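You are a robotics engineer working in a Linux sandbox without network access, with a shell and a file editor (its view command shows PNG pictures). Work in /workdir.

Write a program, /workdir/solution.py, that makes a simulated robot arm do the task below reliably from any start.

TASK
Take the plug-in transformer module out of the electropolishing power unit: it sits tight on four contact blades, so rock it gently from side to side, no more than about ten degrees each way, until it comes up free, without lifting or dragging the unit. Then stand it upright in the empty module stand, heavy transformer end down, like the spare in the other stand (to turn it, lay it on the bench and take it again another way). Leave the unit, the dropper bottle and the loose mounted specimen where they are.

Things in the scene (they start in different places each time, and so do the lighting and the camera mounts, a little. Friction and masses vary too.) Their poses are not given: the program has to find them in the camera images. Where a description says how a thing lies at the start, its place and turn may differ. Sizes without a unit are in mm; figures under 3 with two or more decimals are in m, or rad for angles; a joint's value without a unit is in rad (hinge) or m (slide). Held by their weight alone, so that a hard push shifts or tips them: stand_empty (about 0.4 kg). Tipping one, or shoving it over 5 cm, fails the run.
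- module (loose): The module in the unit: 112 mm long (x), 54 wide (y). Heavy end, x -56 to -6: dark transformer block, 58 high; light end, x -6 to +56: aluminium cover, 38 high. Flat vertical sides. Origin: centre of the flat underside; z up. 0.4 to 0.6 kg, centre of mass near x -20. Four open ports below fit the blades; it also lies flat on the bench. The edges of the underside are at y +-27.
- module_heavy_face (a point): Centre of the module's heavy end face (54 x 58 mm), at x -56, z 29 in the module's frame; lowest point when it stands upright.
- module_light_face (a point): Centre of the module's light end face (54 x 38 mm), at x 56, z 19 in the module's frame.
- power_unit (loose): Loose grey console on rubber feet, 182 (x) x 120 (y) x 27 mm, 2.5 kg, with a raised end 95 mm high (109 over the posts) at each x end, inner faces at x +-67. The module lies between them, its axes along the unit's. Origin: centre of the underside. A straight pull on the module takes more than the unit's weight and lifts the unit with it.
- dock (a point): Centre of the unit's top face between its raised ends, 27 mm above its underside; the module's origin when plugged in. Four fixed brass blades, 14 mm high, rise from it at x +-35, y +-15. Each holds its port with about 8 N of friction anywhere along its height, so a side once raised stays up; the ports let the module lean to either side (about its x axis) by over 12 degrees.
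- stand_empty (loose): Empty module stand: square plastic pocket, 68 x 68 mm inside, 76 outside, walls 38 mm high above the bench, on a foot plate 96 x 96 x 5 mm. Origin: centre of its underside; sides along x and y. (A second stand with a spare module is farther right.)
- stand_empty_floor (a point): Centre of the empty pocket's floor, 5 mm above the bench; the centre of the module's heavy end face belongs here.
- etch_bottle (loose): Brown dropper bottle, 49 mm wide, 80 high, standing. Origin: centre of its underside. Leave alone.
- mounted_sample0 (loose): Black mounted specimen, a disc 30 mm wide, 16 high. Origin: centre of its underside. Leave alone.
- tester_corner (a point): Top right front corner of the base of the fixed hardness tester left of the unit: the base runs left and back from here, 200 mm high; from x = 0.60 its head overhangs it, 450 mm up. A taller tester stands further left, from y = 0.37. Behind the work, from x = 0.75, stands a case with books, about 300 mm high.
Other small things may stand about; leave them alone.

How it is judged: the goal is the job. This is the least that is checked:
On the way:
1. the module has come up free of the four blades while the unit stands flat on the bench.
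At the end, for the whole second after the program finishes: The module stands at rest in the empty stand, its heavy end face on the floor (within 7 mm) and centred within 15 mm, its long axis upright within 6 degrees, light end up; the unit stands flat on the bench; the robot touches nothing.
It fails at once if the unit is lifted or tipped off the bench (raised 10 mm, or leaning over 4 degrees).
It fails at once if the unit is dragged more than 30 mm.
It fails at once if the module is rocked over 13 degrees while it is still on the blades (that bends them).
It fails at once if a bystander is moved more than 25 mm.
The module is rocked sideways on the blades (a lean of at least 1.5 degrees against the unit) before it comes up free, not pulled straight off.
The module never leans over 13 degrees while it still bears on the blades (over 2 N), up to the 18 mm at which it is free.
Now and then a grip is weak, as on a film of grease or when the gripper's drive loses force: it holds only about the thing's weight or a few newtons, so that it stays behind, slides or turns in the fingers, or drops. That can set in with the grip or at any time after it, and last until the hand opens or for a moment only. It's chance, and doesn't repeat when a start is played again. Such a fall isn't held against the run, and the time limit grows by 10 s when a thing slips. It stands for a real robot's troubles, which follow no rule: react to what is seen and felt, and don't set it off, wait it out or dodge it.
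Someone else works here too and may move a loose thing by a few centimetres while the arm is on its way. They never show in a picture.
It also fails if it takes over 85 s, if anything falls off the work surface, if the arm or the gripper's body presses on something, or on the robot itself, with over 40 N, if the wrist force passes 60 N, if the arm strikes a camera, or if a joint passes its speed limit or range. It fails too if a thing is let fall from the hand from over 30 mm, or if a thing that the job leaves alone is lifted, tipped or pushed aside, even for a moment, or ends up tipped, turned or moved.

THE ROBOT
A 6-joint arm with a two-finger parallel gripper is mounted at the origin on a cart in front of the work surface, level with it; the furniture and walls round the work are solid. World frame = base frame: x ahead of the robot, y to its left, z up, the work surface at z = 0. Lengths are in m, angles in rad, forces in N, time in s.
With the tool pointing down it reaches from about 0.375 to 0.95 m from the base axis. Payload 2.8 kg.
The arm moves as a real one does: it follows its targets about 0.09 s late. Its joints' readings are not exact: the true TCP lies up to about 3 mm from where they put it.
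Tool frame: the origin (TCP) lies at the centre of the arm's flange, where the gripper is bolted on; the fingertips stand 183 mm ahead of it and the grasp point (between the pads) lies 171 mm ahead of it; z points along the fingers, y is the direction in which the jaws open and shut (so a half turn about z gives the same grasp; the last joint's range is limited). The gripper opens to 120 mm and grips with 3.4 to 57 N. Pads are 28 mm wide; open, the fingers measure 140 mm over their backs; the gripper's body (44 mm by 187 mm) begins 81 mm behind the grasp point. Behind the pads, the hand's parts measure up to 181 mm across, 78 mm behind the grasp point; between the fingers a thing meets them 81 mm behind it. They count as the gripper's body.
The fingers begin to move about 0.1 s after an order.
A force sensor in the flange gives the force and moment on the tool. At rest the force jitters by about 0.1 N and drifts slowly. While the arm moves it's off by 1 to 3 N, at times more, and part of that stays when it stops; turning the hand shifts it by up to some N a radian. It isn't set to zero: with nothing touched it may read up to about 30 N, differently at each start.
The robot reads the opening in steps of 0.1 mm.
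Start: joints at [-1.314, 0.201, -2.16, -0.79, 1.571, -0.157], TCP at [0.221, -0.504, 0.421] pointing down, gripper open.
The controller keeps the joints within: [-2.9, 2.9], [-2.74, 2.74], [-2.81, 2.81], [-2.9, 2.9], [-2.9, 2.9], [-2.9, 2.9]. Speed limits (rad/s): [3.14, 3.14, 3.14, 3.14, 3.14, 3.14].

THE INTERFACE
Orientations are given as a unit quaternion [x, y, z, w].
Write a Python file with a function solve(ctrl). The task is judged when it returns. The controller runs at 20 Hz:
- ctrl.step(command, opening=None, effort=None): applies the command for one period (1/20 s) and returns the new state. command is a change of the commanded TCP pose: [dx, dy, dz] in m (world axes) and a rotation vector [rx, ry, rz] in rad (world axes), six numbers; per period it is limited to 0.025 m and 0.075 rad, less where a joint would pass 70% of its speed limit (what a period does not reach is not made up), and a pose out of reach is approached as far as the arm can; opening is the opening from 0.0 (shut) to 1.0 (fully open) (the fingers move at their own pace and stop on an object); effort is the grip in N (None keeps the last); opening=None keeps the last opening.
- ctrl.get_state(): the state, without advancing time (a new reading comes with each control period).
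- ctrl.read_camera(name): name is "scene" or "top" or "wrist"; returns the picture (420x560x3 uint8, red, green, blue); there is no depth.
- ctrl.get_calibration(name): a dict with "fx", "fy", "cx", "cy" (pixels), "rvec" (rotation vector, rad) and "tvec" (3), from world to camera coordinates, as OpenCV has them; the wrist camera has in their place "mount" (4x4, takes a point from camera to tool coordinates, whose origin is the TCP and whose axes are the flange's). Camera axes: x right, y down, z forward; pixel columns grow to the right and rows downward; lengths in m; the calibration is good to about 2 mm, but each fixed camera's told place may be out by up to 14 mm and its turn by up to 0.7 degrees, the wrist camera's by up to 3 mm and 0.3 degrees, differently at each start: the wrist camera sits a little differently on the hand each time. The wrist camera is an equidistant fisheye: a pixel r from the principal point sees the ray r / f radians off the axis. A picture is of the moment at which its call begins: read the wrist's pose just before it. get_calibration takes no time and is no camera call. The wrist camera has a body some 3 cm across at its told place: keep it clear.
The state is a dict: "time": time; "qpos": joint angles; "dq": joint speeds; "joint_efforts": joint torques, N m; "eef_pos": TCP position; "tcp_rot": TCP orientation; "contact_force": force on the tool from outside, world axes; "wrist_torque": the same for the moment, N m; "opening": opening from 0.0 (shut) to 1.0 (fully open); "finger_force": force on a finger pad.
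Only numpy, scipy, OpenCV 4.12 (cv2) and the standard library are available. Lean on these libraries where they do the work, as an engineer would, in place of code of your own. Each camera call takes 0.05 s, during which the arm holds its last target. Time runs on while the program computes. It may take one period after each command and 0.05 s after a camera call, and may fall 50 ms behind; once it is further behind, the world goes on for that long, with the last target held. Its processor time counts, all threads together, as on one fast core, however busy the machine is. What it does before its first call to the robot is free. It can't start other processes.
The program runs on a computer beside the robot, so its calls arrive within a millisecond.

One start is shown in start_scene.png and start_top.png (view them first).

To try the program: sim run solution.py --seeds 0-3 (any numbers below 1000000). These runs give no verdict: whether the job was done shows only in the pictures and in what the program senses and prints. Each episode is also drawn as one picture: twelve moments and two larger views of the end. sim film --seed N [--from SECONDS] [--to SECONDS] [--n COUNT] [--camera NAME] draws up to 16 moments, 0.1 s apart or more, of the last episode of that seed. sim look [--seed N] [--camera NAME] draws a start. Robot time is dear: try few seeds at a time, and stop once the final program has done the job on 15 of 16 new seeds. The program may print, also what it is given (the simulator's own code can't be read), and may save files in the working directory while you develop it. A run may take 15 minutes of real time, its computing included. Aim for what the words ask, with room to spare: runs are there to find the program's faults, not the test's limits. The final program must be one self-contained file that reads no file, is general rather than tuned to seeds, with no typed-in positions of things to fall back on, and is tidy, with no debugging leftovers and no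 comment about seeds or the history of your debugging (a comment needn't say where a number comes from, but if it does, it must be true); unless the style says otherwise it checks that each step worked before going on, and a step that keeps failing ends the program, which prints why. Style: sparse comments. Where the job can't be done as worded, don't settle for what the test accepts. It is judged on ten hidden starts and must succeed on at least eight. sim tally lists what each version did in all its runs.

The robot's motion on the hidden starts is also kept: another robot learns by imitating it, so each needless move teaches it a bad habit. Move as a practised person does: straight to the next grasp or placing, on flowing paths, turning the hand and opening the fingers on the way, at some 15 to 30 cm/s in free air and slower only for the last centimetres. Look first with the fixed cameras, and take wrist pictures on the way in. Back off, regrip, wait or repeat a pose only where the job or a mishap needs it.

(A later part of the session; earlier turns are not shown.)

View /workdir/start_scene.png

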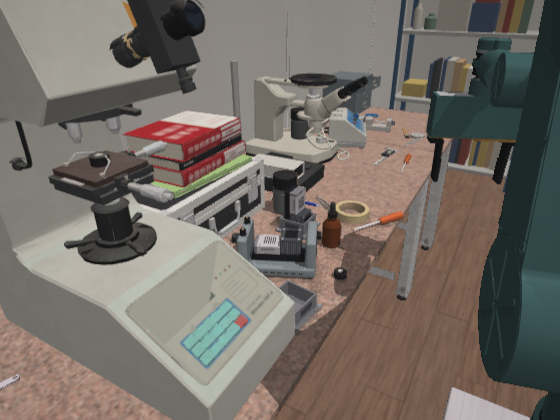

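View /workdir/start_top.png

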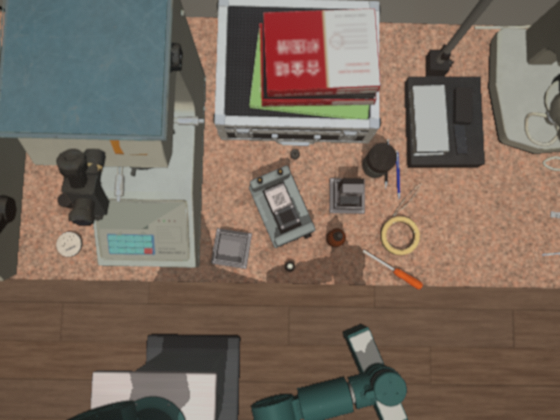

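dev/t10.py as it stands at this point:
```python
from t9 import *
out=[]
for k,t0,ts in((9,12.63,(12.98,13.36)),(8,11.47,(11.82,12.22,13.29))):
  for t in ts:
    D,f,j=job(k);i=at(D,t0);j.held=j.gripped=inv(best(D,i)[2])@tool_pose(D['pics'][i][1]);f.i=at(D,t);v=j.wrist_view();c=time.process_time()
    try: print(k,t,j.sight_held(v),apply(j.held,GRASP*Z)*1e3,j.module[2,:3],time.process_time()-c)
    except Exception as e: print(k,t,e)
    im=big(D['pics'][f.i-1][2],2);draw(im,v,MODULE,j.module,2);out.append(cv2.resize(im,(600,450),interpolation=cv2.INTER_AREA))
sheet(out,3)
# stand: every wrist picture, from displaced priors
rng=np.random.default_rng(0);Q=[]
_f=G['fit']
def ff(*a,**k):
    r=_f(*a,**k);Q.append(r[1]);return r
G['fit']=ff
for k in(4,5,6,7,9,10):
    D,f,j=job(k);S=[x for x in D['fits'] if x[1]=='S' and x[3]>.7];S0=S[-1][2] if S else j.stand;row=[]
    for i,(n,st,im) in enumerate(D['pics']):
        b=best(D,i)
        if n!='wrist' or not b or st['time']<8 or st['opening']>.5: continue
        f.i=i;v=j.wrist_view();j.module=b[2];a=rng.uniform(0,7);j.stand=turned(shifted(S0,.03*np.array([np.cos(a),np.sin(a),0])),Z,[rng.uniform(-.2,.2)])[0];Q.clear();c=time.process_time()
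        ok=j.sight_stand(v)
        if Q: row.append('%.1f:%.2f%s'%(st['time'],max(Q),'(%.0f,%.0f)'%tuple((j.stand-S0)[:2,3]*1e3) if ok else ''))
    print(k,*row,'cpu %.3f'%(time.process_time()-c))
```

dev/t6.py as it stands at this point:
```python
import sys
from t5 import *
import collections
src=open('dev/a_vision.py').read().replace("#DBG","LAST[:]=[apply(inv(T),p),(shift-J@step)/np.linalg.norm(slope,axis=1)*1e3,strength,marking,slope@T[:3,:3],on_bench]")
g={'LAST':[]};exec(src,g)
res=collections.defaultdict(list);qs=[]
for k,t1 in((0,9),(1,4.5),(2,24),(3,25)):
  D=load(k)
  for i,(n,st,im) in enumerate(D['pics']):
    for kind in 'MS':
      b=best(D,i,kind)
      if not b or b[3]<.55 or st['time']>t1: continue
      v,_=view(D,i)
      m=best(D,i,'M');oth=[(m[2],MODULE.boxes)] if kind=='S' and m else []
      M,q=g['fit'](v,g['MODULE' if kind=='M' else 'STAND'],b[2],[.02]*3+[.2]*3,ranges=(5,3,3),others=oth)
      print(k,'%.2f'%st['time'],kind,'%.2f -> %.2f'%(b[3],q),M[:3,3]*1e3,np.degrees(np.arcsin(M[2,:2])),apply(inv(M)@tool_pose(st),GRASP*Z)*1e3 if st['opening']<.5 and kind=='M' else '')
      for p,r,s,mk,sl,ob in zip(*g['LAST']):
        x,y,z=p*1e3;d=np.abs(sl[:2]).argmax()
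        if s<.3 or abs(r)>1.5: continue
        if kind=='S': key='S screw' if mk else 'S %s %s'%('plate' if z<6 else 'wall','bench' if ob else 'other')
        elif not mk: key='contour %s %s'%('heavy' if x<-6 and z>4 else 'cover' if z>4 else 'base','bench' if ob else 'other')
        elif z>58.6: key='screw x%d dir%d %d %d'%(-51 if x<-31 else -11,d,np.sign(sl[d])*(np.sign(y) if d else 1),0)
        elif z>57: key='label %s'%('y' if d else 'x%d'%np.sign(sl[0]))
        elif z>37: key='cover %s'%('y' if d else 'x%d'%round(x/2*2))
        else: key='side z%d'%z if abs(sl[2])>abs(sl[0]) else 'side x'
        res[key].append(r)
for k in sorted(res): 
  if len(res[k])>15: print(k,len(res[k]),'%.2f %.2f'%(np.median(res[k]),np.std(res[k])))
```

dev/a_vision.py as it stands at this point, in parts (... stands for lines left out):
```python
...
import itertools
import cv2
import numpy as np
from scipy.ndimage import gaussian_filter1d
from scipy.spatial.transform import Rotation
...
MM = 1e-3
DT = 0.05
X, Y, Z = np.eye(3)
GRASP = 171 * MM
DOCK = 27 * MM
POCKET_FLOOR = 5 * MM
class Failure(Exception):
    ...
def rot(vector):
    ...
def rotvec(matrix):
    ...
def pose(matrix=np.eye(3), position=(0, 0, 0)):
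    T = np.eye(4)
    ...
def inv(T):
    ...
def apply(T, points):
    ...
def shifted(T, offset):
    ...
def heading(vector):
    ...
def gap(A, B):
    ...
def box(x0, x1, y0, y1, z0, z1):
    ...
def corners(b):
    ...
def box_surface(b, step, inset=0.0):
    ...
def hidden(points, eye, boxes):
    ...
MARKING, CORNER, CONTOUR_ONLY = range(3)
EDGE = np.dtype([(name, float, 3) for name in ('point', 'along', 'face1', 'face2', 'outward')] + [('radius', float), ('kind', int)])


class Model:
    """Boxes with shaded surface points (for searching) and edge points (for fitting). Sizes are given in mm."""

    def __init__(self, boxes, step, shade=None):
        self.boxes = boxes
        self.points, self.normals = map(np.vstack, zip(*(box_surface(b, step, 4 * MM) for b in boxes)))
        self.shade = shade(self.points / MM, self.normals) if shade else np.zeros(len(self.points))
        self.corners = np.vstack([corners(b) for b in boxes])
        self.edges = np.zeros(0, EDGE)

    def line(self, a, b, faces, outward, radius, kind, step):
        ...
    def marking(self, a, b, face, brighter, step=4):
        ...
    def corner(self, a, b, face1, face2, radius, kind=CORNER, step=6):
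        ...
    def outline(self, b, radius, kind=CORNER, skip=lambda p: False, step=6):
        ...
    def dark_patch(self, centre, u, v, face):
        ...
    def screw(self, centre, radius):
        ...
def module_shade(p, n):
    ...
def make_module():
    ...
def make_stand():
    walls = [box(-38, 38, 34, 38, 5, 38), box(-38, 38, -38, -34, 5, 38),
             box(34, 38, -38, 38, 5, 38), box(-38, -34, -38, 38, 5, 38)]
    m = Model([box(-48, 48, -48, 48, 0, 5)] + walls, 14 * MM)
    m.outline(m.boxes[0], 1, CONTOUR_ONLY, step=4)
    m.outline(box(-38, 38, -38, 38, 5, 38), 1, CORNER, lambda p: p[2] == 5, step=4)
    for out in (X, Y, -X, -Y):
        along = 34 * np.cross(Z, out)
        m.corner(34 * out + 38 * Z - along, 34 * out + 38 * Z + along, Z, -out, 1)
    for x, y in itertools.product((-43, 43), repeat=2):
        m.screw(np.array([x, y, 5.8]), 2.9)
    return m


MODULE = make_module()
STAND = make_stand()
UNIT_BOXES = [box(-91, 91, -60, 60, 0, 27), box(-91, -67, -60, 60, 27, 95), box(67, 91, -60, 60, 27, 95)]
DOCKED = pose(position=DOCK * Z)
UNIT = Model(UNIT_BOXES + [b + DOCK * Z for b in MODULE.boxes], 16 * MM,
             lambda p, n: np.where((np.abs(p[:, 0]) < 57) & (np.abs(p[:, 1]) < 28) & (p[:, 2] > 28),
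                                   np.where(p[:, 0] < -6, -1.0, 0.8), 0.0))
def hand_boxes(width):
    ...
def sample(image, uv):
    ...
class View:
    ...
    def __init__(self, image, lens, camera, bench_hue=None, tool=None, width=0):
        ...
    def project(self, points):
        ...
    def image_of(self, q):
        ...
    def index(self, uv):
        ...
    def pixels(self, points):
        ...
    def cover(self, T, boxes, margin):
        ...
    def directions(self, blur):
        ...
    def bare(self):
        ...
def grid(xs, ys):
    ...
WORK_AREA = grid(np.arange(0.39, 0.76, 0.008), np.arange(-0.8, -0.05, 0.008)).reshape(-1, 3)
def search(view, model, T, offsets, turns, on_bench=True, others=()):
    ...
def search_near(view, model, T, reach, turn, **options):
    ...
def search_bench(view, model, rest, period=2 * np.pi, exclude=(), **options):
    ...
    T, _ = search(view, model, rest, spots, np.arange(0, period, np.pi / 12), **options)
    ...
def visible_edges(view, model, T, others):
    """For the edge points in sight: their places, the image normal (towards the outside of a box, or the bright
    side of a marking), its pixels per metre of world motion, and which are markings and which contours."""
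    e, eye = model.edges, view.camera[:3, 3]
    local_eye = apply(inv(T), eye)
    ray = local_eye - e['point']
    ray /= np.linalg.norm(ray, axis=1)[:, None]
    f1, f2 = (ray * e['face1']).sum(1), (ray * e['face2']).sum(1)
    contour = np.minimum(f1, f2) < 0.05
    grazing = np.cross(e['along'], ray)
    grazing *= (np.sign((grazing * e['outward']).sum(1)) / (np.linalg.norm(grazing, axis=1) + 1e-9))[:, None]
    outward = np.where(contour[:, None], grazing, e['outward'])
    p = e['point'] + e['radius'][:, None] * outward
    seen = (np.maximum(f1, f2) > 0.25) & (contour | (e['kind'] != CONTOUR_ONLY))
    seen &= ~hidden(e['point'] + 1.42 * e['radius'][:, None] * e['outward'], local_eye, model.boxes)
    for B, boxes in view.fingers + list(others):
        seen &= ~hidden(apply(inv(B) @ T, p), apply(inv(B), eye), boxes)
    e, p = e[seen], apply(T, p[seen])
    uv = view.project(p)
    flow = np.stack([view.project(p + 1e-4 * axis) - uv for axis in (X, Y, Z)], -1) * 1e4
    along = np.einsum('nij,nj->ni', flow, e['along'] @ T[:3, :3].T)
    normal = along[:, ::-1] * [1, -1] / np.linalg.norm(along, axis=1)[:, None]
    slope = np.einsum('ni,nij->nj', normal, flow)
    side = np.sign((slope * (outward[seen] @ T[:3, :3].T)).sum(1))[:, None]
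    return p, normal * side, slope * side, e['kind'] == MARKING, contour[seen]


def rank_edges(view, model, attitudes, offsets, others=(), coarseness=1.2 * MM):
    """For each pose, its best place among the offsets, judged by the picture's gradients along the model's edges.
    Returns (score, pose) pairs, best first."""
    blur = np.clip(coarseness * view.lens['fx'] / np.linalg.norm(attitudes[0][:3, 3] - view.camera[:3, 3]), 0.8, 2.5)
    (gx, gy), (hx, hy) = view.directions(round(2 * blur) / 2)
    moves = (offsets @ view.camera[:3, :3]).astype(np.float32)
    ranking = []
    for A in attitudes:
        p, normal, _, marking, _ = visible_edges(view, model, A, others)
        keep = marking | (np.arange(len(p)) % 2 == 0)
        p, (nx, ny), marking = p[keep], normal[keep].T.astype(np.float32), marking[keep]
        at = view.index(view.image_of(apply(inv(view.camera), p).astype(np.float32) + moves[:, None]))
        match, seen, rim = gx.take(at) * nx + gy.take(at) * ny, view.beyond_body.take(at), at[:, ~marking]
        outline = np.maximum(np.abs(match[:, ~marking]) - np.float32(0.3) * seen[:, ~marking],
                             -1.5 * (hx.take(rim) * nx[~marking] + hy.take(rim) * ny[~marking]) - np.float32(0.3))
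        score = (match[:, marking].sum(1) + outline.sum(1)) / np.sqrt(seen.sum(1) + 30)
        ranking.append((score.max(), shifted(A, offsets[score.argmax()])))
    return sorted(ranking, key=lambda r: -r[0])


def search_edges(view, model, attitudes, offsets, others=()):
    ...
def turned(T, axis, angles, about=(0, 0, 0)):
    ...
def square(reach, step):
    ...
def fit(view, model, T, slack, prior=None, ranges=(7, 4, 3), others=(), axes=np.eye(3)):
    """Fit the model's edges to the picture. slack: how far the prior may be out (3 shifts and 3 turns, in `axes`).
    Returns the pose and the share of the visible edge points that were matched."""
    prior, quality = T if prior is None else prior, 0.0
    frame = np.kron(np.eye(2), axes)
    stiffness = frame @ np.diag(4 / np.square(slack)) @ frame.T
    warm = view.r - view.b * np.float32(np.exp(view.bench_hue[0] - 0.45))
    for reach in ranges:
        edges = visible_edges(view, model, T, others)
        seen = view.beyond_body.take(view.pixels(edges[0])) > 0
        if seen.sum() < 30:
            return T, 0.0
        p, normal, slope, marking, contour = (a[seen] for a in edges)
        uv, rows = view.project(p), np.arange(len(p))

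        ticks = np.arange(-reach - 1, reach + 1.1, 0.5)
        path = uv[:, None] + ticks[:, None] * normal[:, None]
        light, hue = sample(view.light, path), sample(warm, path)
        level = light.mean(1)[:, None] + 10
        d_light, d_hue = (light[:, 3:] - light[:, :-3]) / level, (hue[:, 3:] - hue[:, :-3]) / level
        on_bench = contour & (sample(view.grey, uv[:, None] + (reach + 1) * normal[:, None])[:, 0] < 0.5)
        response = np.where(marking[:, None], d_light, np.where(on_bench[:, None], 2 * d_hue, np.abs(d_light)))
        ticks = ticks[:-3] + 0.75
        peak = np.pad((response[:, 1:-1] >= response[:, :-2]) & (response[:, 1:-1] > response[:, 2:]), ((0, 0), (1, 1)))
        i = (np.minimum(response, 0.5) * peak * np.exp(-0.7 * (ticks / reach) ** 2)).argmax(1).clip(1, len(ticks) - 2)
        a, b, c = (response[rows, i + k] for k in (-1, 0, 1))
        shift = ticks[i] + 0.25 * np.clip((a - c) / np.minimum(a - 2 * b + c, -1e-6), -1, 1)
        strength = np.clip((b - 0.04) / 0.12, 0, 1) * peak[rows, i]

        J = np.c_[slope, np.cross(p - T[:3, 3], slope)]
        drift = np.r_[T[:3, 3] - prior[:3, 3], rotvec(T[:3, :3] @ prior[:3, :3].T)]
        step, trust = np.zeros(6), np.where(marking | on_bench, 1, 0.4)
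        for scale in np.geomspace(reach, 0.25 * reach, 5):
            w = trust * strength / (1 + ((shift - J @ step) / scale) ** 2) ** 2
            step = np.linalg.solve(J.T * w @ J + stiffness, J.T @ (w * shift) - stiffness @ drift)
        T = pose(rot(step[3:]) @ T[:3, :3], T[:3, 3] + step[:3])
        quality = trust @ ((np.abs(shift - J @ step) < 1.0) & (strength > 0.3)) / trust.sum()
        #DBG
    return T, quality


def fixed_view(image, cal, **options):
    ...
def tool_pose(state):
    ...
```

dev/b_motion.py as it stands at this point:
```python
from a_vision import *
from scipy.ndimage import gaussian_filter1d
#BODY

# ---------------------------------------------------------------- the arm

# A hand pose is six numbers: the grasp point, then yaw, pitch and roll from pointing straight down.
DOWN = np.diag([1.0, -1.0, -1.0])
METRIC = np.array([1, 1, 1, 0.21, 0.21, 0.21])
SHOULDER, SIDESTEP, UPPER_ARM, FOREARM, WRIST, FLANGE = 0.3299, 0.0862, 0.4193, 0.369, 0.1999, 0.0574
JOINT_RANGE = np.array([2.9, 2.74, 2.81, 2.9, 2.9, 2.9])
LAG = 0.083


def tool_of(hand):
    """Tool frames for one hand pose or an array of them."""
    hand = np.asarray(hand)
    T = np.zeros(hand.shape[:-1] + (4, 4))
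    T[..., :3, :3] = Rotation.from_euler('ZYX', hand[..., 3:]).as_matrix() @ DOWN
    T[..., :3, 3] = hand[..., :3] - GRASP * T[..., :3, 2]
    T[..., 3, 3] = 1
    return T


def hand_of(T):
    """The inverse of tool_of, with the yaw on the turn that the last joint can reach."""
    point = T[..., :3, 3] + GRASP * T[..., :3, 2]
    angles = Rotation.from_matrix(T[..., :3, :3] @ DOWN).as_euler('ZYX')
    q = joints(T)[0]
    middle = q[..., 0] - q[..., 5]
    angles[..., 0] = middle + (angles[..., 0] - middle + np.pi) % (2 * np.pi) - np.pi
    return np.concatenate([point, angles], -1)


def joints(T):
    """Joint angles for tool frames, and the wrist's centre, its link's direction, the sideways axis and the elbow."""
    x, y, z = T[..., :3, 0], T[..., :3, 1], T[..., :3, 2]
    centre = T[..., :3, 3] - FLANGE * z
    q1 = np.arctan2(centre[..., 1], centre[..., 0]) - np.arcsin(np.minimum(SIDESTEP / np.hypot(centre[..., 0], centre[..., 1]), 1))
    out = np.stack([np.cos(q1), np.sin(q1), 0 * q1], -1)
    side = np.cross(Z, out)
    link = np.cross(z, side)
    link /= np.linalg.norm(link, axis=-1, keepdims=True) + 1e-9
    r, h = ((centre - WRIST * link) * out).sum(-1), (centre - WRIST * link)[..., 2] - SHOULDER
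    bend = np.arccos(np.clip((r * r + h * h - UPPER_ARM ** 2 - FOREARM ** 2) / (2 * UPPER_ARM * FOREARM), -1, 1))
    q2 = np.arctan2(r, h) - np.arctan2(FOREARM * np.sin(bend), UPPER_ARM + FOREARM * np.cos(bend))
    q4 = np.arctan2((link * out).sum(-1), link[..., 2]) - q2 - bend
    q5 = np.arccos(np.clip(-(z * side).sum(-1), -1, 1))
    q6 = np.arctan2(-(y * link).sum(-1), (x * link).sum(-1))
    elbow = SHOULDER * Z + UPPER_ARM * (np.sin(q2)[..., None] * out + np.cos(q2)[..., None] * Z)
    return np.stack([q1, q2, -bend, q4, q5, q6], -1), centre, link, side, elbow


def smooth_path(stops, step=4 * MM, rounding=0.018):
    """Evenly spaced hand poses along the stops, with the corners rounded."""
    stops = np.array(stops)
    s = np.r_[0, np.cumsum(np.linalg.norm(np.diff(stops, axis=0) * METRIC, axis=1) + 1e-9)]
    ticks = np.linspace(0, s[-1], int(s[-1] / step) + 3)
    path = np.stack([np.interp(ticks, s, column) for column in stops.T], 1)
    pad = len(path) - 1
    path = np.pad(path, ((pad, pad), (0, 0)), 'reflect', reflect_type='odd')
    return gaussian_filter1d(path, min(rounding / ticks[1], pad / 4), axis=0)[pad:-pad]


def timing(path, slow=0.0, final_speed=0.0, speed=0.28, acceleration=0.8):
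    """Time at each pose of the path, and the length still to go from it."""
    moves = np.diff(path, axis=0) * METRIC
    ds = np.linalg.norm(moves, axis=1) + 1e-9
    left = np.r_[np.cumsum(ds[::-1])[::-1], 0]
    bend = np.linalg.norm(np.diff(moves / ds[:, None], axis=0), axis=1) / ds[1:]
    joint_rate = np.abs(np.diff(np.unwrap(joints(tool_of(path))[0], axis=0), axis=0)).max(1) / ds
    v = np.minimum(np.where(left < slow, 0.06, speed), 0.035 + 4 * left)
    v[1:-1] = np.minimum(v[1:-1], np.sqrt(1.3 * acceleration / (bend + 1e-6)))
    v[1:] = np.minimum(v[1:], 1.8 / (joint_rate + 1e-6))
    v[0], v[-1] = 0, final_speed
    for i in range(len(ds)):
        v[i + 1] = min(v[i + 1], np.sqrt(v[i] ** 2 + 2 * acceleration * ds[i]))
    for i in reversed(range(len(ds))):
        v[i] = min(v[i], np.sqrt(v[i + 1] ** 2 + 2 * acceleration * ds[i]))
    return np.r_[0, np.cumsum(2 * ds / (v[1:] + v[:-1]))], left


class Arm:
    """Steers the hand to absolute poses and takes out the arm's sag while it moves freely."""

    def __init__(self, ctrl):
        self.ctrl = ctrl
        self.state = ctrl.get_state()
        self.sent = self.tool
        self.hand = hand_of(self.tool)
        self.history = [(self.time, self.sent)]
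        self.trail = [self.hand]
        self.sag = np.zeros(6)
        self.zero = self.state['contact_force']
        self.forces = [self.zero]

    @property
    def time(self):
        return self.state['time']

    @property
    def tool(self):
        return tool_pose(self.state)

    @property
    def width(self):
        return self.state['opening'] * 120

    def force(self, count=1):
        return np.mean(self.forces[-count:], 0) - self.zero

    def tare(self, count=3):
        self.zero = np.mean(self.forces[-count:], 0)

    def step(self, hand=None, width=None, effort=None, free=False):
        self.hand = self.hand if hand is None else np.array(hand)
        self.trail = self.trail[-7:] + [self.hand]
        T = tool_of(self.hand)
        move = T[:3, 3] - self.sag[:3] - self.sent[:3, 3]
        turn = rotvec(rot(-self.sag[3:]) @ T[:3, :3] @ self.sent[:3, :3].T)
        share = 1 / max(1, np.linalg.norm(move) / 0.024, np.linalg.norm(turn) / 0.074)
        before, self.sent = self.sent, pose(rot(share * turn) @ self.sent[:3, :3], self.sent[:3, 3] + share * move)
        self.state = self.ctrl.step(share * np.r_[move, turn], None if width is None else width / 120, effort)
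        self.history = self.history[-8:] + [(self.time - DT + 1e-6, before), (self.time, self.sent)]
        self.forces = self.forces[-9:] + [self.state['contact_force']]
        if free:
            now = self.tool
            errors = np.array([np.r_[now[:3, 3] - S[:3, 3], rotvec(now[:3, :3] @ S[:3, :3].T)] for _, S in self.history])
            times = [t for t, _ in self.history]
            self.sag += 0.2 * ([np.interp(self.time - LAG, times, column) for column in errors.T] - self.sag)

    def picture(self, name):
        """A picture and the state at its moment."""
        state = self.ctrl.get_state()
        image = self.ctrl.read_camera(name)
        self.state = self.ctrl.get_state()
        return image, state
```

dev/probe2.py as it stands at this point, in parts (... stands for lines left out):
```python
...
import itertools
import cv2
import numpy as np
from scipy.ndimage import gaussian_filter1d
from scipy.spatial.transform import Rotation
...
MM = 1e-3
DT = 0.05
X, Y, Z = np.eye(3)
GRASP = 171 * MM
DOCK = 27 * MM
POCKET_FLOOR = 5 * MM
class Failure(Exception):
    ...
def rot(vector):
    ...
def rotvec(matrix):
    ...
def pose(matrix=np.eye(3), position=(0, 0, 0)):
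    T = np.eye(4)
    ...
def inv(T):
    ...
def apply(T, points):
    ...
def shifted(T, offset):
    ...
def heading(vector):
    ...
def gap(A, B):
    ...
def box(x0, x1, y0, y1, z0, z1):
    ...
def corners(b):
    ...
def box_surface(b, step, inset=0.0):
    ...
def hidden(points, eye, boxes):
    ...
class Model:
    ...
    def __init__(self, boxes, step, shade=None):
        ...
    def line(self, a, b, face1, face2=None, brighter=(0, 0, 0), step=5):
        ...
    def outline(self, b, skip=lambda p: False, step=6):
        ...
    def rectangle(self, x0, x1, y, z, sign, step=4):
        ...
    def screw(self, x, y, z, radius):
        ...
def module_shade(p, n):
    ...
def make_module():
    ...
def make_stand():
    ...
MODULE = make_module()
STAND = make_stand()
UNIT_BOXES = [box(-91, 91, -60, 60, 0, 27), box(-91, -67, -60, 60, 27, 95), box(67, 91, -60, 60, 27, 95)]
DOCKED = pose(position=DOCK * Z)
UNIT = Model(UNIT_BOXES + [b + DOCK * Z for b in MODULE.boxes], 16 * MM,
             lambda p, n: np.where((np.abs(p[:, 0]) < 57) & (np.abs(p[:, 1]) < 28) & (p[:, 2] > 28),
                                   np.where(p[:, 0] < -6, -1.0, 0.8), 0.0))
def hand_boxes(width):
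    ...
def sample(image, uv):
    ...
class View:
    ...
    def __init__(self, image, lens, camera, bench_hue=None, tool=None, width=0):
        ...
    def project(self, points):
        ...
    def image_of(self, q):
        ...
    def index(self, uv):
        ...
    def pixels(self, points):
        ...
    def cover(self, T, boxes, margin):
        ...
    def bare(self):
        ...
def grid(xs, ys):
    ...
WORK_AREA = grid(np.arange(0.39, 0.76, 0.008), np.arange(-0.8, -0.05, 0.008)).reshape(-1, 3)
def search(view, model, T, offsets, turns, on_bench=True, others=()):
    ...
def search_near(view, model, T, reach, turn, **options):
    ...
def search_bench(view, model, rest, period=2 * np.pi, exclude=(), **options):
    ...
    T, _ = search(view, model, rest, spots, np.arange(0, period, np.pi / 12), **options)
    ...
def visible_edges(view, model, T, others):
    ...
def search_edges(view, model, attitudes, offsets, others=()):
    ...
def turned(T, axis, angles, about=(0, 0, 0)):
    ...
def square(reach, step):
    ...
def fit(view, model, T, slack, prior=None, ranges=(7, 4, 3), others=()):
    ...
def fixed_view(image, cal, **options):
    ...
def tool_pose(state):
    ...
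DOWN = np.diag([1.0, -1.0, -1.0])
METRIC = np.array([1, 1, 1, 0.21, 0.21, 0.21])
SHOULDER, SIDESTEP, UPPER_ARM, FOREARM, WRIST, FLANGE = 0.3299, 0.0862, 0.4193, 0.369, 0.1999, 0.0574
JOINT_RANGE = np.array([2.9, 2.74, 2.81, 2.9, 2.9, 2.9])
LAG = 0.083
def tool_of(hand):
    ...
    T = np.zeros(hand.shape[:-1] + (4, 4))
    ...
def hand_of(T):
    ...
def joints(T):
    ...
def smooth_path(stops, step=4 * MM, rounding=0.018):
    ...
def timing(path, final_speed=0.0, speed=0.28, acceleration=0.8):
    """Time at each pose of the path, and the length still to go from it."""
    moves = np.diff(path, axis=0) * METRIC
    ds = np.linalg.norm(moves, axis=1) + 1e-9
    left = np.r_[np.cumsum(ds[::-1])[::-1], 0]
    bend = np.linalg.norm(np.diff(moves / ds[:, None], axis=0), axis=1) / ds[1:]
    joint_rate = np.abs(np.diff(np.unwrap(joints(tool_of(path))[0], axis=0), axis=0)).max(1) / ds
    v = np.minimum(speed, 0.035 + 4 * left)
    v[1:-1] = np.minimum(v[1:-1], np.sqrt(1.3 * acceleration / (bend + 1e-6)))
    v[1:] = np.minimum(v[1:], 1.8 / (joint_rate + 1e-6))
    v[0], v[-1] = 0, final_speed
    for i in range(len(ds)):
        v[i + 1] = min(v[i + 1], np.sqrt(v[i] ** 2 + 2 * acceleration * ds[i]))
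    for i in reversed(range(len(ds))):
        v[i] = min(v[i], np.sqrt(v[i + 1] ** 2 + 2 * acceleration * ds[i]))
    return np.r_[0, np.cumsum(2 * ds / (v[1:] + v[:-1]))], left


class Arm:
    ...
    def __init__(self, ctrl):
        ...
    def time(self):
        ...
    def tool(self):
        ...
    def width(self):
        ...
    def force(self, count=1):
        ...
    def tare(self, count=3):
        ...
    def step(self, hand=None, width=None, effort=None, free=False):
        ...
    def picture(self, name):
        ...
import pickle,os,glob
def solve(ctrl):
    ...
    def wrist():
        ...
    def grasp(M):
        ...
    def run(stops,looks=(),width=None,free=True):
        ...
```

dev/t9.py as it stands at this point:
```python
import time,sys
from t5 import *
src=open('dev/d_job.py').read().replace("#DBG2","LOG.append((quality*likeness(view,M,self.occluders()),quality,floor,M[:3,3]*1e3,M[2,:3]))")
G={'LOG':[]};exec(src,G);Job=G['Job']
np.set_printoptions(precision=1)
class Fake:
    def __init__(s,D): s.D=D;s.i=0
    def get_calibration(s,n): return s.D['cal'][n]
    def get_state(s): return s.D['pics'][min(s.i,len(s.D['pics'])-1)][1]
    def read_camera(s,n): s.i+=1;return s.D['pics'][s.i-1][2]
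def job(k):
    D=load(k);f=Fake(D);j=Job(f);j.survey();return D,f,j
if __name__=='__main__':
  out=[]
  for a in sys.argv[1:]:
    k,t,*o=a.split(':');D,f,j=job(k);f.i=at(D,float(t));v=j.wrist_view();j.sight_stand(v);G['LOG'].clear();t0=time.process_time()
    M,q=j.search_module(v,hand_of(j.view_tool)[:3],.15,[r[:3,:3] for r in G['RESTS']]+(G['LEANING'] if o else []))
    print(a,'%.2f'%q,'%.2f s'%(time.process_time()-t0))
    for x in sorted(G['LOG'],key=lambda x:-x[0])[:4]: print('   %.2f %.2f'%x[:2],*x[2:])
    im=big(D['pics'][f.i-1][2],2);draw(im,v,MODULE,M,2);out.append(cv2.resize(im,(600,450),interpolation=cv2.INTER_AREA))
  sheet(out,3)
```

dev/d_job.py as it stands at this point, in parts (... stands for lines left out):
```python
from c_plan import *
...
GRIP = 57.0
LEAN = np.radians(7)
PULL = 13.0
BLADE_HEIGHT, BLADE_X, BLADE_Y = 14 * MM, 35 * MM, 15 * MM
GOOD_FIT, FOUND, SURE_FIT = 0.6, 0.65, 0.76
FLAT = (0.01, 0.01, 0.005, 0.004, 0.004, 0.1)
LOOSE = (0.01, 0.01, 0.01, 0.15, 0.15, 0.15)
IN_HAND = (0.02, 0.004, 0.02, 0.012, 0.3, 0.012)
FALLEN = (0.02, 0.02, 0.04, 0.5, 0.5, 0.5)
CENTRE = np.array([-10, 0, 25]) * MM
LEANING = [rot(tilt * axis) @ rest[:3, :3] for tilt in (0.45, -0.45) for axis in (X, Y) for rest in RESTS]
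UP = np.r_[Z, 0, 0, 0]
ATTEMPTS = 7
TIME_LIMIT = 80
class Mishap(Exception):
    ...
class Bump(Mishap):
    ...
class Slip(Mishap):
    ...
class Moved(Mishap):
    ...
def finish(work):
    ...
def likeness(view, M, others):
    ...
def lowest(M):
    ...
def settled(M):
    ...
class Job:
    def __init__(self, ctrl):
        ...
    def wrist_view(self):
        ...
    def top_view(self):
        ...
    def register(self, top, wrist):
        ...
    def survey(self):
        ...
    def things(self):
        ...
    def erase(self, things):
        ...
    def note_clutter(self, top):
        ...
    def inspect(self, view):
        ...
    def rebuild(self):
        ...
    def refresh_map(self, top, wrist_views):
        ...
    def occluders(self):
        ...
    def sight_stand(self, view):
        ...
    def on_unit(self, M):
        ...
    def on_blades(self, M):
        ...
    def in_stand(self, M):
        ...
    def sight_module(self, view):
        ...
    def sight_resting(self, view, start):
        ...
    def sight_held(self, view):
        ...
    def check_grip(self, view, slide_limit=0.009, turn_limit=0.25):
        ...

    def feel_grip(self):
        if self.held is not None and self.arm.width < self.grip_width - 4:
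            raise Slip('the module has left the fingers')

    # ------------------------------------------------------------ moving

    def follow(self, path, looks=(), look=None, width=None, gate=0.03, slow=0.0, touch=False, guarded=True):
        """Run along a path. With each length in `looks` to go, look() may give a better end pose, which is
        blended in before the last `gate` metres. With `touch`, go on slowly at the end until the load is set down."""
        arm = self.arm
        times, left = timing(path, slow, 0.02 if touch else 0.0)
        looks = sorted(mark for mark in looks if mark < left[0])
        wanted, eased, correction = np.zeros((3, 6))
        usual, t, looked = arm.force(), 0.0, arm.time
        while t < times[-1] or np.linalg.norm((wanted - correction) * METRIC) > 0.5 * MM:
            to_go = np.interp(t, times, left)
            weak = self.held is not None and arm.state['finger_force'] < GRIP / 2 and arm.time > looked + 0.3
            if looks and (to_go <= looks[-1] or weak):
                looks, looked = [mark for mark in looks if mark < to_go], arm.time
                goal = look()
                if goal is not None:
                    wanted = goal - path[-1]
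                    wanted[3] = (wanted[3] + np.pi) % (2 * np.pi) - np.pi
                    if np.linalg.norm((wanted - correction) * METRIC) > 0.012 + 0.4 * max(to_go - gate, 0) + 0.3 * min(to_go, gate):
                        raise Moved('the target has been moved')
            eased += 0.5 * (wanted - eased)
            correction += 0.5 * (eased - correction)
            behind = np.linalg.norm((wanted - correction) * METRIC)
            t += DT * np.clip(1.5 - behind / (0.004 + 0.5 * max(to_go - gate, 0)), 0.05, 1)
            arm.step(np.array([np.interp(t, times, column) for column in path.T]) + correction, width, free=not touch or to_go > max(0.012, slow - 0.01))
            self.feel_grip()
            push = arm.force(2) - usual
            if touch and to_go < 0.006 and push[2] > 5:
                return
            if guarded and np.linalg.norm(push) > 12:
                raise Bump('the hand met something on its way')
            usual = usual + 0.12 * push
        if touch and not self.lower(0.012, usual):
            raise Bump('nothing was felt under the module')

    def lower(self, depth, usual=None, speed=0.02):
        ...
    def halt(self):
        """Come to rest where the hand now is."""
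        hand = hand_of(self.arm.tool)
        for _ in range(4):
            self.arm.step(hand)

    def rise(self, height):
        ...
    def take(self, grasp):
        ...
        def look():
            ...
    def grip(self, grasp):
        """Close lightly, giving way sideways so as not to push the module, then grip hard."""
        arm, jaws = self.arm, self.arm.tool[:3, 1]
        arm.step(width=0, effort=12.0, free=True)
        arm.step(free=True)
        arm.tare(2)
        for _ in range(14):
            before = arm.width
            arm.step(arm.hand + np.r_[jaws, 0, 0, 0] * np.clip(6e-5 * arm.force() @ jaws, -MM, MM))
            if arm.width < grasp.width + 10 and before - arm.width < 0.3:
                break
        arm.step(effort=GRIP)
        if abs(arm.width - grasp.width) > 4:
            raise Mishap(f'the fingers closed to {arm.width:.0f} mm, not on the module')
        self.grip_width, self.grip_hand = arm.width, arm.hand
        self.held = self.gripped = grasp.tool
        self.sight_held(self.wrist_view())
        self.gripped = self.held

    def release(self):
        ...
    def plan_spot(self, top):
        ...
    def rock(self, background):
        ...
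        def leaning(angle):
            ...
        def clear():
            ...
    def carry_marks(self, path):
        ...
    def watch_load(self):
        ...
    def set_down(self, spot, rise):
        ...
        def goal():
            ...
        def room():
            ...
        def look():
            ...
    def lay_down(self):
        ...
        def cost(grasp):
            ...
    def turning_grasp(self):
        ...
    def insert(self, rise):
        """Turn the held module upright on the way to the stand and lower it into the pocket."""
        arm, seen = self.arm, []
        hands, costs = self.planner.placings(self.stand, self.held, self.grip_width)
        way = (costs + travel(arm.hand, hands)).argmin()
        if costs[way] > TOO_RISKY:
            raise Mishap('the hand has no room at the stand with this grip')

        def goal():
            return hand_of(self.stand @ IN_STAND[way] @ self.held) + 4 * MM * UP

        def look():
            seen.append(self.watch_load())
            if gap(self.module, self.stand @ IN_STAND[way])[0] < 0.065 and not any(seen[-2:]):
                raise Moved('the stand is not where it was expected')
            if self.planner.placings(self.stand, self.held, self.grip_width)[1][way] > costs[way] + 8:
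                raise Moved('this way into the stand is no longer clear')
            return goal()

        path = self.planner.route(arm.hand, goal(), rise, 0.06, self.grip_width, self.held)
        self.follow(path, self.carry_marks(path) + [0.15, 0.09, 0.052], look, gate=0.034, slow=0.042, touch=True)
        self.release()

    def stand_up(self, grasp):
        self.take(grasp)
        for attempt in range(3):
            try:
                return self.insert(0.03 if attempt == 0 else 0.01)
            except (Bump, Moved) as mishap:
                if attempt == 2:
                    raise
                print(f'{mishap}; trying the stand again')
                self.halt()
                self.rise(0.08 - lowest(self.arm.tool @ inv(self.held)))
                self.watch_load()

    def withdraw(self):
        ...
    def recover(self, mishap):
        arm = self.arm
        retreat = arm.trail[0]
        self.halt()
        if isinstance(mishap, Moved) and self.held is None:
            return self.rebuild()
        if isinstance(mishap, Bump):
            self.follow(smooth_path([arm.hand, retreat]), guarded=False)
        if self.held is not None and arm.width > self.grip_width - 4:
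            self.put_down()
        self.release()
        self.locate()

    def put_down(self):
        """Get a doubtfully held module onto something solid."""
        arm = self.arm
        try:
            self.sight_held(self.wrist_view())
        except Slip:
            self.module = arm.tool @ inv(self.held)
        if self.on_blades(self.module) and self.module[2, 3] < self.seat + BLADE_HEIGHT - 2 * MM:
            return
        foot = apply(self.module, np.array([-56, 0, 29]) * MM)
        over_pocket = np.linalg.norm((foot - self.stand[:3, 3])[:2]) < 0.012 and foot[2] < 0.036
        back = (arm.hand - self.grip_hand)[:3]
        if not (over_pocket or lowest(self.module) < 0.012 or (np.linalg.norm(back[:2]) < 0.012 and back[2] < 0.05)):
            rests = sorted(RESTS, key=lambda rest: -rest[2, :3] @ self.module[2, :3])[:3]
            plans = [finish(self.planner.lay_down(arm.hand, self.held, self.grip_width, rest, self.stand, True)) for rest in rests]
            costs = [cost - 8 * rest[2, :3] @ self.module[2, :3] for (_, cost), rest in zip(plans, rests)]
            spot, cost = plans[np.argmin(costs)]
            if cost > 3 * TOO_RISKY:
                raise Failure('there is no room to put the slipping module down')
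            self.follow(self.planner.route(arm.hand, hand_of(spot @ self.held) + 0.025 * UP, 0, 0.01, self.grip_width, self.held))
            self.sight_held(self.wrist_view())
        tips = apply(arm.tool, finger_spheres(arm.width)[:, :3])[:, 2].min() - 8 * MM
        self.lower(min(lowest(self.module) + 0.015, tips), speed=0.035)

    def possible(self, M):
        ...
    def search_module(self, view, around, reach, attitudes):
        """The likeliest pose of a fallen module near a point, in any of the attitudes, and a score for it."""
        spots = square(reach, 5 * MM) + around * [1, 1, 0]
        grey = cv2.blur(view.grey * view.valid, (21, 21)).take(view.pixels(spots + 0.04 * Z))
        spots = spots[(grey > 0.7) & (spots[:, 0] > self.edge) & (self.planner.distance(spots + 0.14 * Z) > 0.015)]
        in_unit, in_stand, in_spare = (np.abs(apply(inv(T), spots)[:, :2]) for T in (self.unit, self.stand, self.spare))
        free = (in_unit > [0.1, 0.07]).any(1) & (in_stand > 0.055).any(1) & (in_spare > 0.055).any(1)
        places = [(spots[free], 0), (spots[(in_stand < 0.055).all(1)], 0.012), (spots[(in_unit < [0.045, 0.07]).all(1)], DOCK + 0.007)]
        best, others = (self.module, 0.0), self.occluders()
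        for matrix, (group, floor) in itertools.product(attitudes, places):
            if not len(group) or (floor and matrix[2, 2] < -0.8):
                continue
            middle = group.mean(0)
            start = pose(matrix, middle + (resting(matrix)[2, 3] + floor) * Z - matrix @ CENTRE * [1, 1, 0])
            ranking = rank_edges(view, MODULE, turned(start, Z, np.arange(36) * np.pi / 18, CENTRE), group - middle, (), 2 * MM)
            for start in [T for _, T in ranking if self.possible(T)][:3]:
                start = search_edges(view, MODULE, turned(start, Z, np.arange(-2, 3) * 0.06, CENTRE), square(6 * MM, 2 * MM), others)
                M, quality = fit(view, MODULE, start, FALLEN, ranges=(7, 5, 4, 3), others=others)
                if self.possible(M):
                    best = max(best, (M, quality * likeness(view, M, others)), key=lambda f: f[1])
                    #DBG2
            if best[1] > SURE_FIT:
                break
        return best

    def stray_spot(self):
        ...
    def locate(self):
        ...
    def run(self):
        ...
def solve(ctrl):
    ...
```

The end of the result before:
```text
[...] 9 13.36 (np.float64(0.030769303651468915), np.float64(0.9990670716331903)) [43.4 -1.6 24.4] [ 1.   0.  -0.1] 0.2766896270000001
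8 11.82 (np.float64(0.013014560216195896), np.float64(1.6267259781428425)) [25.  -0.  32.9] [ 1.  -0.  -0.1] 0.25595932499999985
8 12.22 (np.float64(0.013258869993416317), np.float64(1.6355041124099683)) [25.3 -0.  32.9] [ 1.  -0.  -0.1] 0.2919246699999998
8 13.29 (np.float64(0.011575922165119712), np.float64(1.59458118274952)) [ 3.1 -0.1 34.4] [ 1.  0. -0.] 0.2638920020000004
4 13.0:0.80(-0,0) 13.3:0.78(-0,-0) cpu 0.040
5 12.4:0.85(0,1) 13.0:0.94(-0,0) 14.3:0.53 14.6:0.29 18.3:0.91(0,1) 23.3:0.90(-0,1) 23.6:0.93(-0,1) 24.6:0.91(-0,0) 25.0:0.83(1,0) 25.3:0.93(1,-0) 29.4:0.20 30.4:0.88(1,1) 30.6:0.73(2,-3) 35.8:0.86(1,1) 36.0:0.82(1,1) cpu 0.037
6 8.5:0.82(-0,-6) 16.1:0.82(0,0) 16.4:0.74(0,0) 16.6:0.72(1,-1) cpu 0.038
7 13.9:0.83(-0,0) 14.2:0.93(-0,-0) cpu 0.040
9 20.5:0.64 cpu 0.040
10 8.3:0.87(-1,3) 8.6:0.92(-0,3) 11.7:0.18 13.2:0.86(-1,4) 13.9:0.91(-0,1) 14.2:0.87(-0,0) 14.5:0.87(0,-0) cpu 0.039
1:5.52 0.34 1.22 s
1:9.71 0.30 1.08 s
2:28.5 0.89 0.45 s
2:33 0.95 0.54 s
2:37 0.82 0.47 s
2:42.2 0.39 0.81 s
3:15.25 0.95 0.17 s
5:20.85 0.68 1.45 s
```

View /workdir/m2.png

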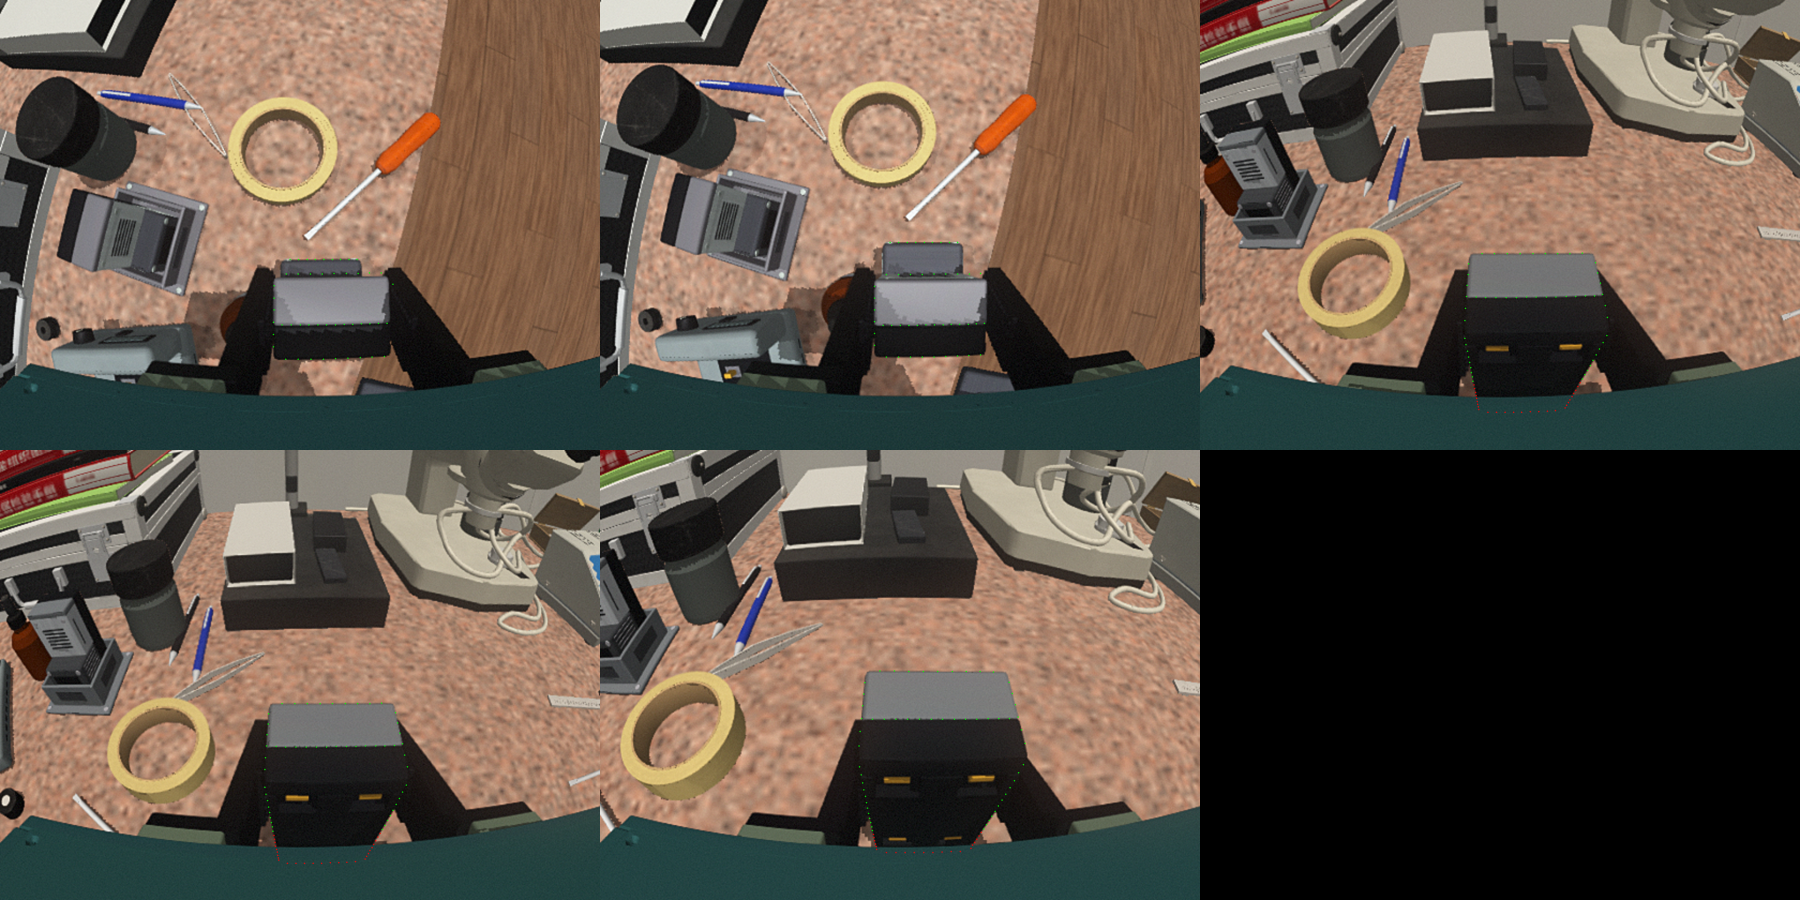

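```bash
cd /workdir; python3 - <<'E'
s=open('dev/a_vision.py').read()
s=s.replace("def __init__(self, boxes, step, shade=None):\n        self.boxes = boxes","def __init__(self, boxes, step, shade=None, trust=(1, 0.4, 0.4)):\n        self.boxes, self.trust = boxes, np.array(trust)")
s=s.replace("+ walls, 14 * MM)","+ walls, 14 * MM, trust=(1, 0.2, 0.9))")
s=s.replace("e['kind'] == MARKING, contour[seen]","e['kind'], contour[seen]").replace("and which are markings and which contours","their kinds, and which are contours")
s=s.replace("""        p, normal, _, marking, _ = visible_edges(view, model, A, others)
""","""        p, normal, _, kind, _ = visible_edges(view, model, A, others)
        marking = kind == MARKING
""")
s=s.replace("p, normal, slope, marking, contour = (a[seen] for a in edges)\n        uv, rows = view.project(p), np.arange(len(p))","p, normal, slope, kind, contour = (a[seen] for a in edges)\n        uv, rows, marking = view.project(p), np.arange(len(p)), kind == MARKING")
s=s.replace("np.where(marking | on_bench, 1, 0.4)","np.where(on_bench, 1, model.trust[kind])")
s=s.replace("others=(), coarseness=1.2 * MM):","others=(), coarseness=1.2 * MM, hue_weight=1.5):").replace("-1.5 * (hx","-hue_weight * (hx")
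open('dev/a_vision.py','w').write(s)

s=open('dev/b_motion.py').read()
s=s.replace("def timing(path, slow=0.0, final_speed","def timing(path, rim=None, final_speed").replace("""    v = np.minimum(np.where(left < slow, 0.06, speed), 0.035 + 4 * left)
""","""    v = np.minimum(speed, 0.035 + 4 * left)
    if rim is not None:
        v = np.minimum(v, 0.03 + 4 * np.maximum(np.abs(left - rim) - 6 * MM, 0))
""").replace('''still to go from it."""''','''still to go from it. `rim` is a length to go at which to creep."""''')
open('dev/b_motion.py','w').write(s)

s=open('dev/d_job.py').read()
s=s.replace("group - middle, (), 2 * MM)","group - middle,\n                                 coarseness=2 * MM, hue_weight=0 if floor else 1.5)").replace("if self.possible(T)][:3]","if self.possible(T)][:4]")
a=s.index("    def follow(");b=s.index("    def halt(")
s=s[:a]+'''    def follow(self, path, looks=(), look=None, width=None, gate=0.03, rim=None, touch=False):
        """Run along a path. With each length in `looks` to go, look() may give a better end pose, which is
        blended in before the last `gate` metres. With `touch`, go on slowly at the end until the load is set down."""
        arm = self.arm
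        times, left = timing(path, rim, 0.02 if touch else 0.0)
        looks = sorted(mark for mark in looks if mark < left[0])
        wanted, eased, correction = np.zeros((3, 6))
        usual, push, t, looked = arm.force(), np.zeros(3), 0.0, arm.time
        while t < times[-1] or np.linalg.norm((wanted - correction) * METRIC) > 0.5 * MM:
            to_go = np.interp(t, times, left)
            weak = self.held is not None and arm.state['finger_force'] < GRIP / 2 and arm.time > looked + 0.3
            if looks and (to_go <= looks[-1] or weak):
                looks, looked = [mark for mark in looks if mark < to_go], arm.time
                goal = look()
                if goal is not None:
                    wanted = goal - path[-1]
                    wanted[3] = (wanted[3] + np.pi) % (2 * np.pi) - np.pi
                    if np.linalg.norm((wanted - correction) * METRIC) > 0.02 + 0.4 * max(to_go - gate, 0):
                        raise Moved('the target has been moved')
            eased += 0.5 * (wanted - eased)
            correction += 0.5 * (eased - correction)
            behind = np.linalg.norm((wanted - correction) * METRIC)
            t += DT * np.clip(1.5 - behind / (0.004 + 0.5 * max(to_go - gate, 0)), 0.05, 1)
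            free = np.linalg.norm(push) < 5 and not (touch and to_go < (rim or 0.012))
            arm.step(np.array([np.interp(t, times, column) for column in path.T]) + correction, width, free=free)
            self.feel_grip()
            push = arm.force(2) - usual
            if touch and to_go < 0.006 and push[2] > 5:
                return
            if np.linalg.norm(push) > 12:
                self.back_off()
                raise Bump('the hand met something on its way')
            usual = usual + 0.12 * push
        if touch and not self.lower(0.012, usual):
            raise Slip('nothing was felt under the module')

    def back_off(self):
        trail = self.arm.trail
        for hand in trail[-5::-1] + trail[:1] * 3:
            self.arm.step(hand)

    def lower(self, depth, usual=None, speed=0.02):
        """Go down until something bears the load."""
        arm = self.arm
        usual = arm.force(4) if usual is None else usual
        for _ in range(int(depth / speed / DT)):
            if (arm.force(2) - usual)[2] > 5 or arm.force(2)[2] > 8:
                return True
            arm.step(arm.hand - speed * DT * UP)
            self.feel_grip()
        return False

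'''+s[b:]
s=s.replace('''        """Come to rest where the hand now is."""
        hand = hand_of(self.arm.tool)
        for _ in range(4):
            self.arm.step(hand)''','''        """Brake along the way the hand was going."""
        arm = self.arm
        pace = arm.trail[-1] - arm.trail[-2]
        for share in (0.5, 0.2, 0, 0):
            arm.step(arm.hand + share * pace)''')
s=s.replace("""        retreat = arm.trail[0]
        self.halt()""","""        self.halt()""").replace("""        if isinstance(mishap, Bump):
            self.follow(smooth_path([arm.hand, retreat]), guarded=False)
""","")
s=s.replace("gate=0.034, slow=0.042, touch=True","gate=0.036, rim=0.029, touch=True").replace("[0.15, 0.09, 0.052]","[0.15, 0.09, 0.054]")
a=s.index("        try:\n            self.sight_held(self.wrist_view())");b=s.index("        if self.on_blades(self.module) and self.module[2, 3]")
s=s[:a]+"        self.guess_held()\n"+s[b:]
s=s.replace("0, 0.01, self.grip_width, self.held))\n            self.sight_held(self.wrist_view())","0, 0.01, self.grip_width, self.held))\n            self.guess_held()")
s=s.replace("    def put_down(",'''    def guess_held(self):
        """Find the module in the hand, or else take it to hang heavy end down."""
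        try:
            self.sight_held(self.wrist_view())
        except Slip:
            tool = self.arm.tool
            M = tool @ inv(self.held)
            if lowest(M) > 0.03 and not self.on_unit(M):
                matrix = np.c_[Z, M[:3, 1], np.cross(Z, M[:3, 1])] if abs(M[2, 1]) < 0.2 else M[:3, :3]
                matrix = Rotation.from_matrix(matrix).as_matrix()
                M = pose(matrix, apply(tool, GRASP * Z) - matrix @ [0.035, 0, 0.025])
            self.module, self.held = M, inv(M) @ tool

    def put_down(''')
s=s.replace("self.lower(min(lowest(self.module) + 0.015, tips), speed=0.035)","self.lower(tips, speed=0.03)")
open('dev/d_job.py','w').write(s)
E
cat >> dev/t10.py <<'E'
D,f,j=job(9);S0=j.stand
for t in(18.52,18.85,19.1,20.5):
    f.i=i=at(D,t);v=j.wrist_view();j.module=best(D,i)[2];j.stand=S0;Q.clear();print(t,j.sight_stand(v),Q,j.stand[:3,3]*1e3,S0[:3,3]*1e3)
E
OPENBLAS_NUM_THREADS=1 python3 dev/t10.py | tail -10; OPENBLAS_NUM_THREADS=1 python3 dev/t9.py 1:5.52 1:9.71 2:28.5 2:33 2:37 2:42.2 3:15.25 5:20.85| grep -v '^  '
```

```text
4 13.0:0.79(-0,0) 13.3:0.82(-0,0) cpu 0.040
5 12.4:0.90(0,1) 13.0:0.96(-0,0) 14.3:0.53 14.6:0.30 18.3:0.92(0,1) 23.3:0.94(-0,1) 23.6:0.96(-0,1) 24.6:0.94(-0,0) 25.0:0.85(1,0) 25.3:0.94(1,-0) 29.4:0.15 30.4:0.91(1,1) 30.6:0.95(1,1) 35.8:0.86(1,1) 36.0:0.84(1,1) cpu 0.035
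6 8.5:0.83(-0,-6) 16.1:0.84(0,0) 16.4:0.76(0,0) 16.6:0.76(1,-1) cpu 0.046
7 13.9:0.86(-0,0) 14.2:0.96(-0,-0) cpu 0.038
9 20.5:0.71(-17,-27) cpu 0.039
10 8.3:0.88(-1,3) 8.6:0.94(-0,3) 11.7:0.15 13.2:0.85(-1,3) 13.9:0.95(-0,1) 14.2:0.89(-0,0) 14.5:0.89(-0,-0) cpu 0.054
18.52 False [] [ 432. -171.    0.] [ 432. -171.    0.]
18.85 True [np.float64(0.21563342318059303), np.float64(0.8254847645429361)] [ 413.4 -195.4    0.5] [ 432. -171.    0.]
19.1 True [np.float64(0.5537340619307831), np.float64(0.8963414634146339)] [ 413.3 -195.4    1.1] [ 432. -171.    0.]
20.5 True [np.float64(0.37559055118110235), np.float64(0.7080291970802921)] [ 415.5 -195.4    0.8] [ 432. -171.    0.]
1:5.52 0.34 1.90 s
1:9.71 0.30 1.63 s
2:28.5 0.89 0.49 s
2:33 0.95 0.51 s
2:37 0.82 0.49 s
2:42.2 0.39 0.98 s
3:15.25 0.95 0.14 s
5:20.85 0.72 1.57 s
```

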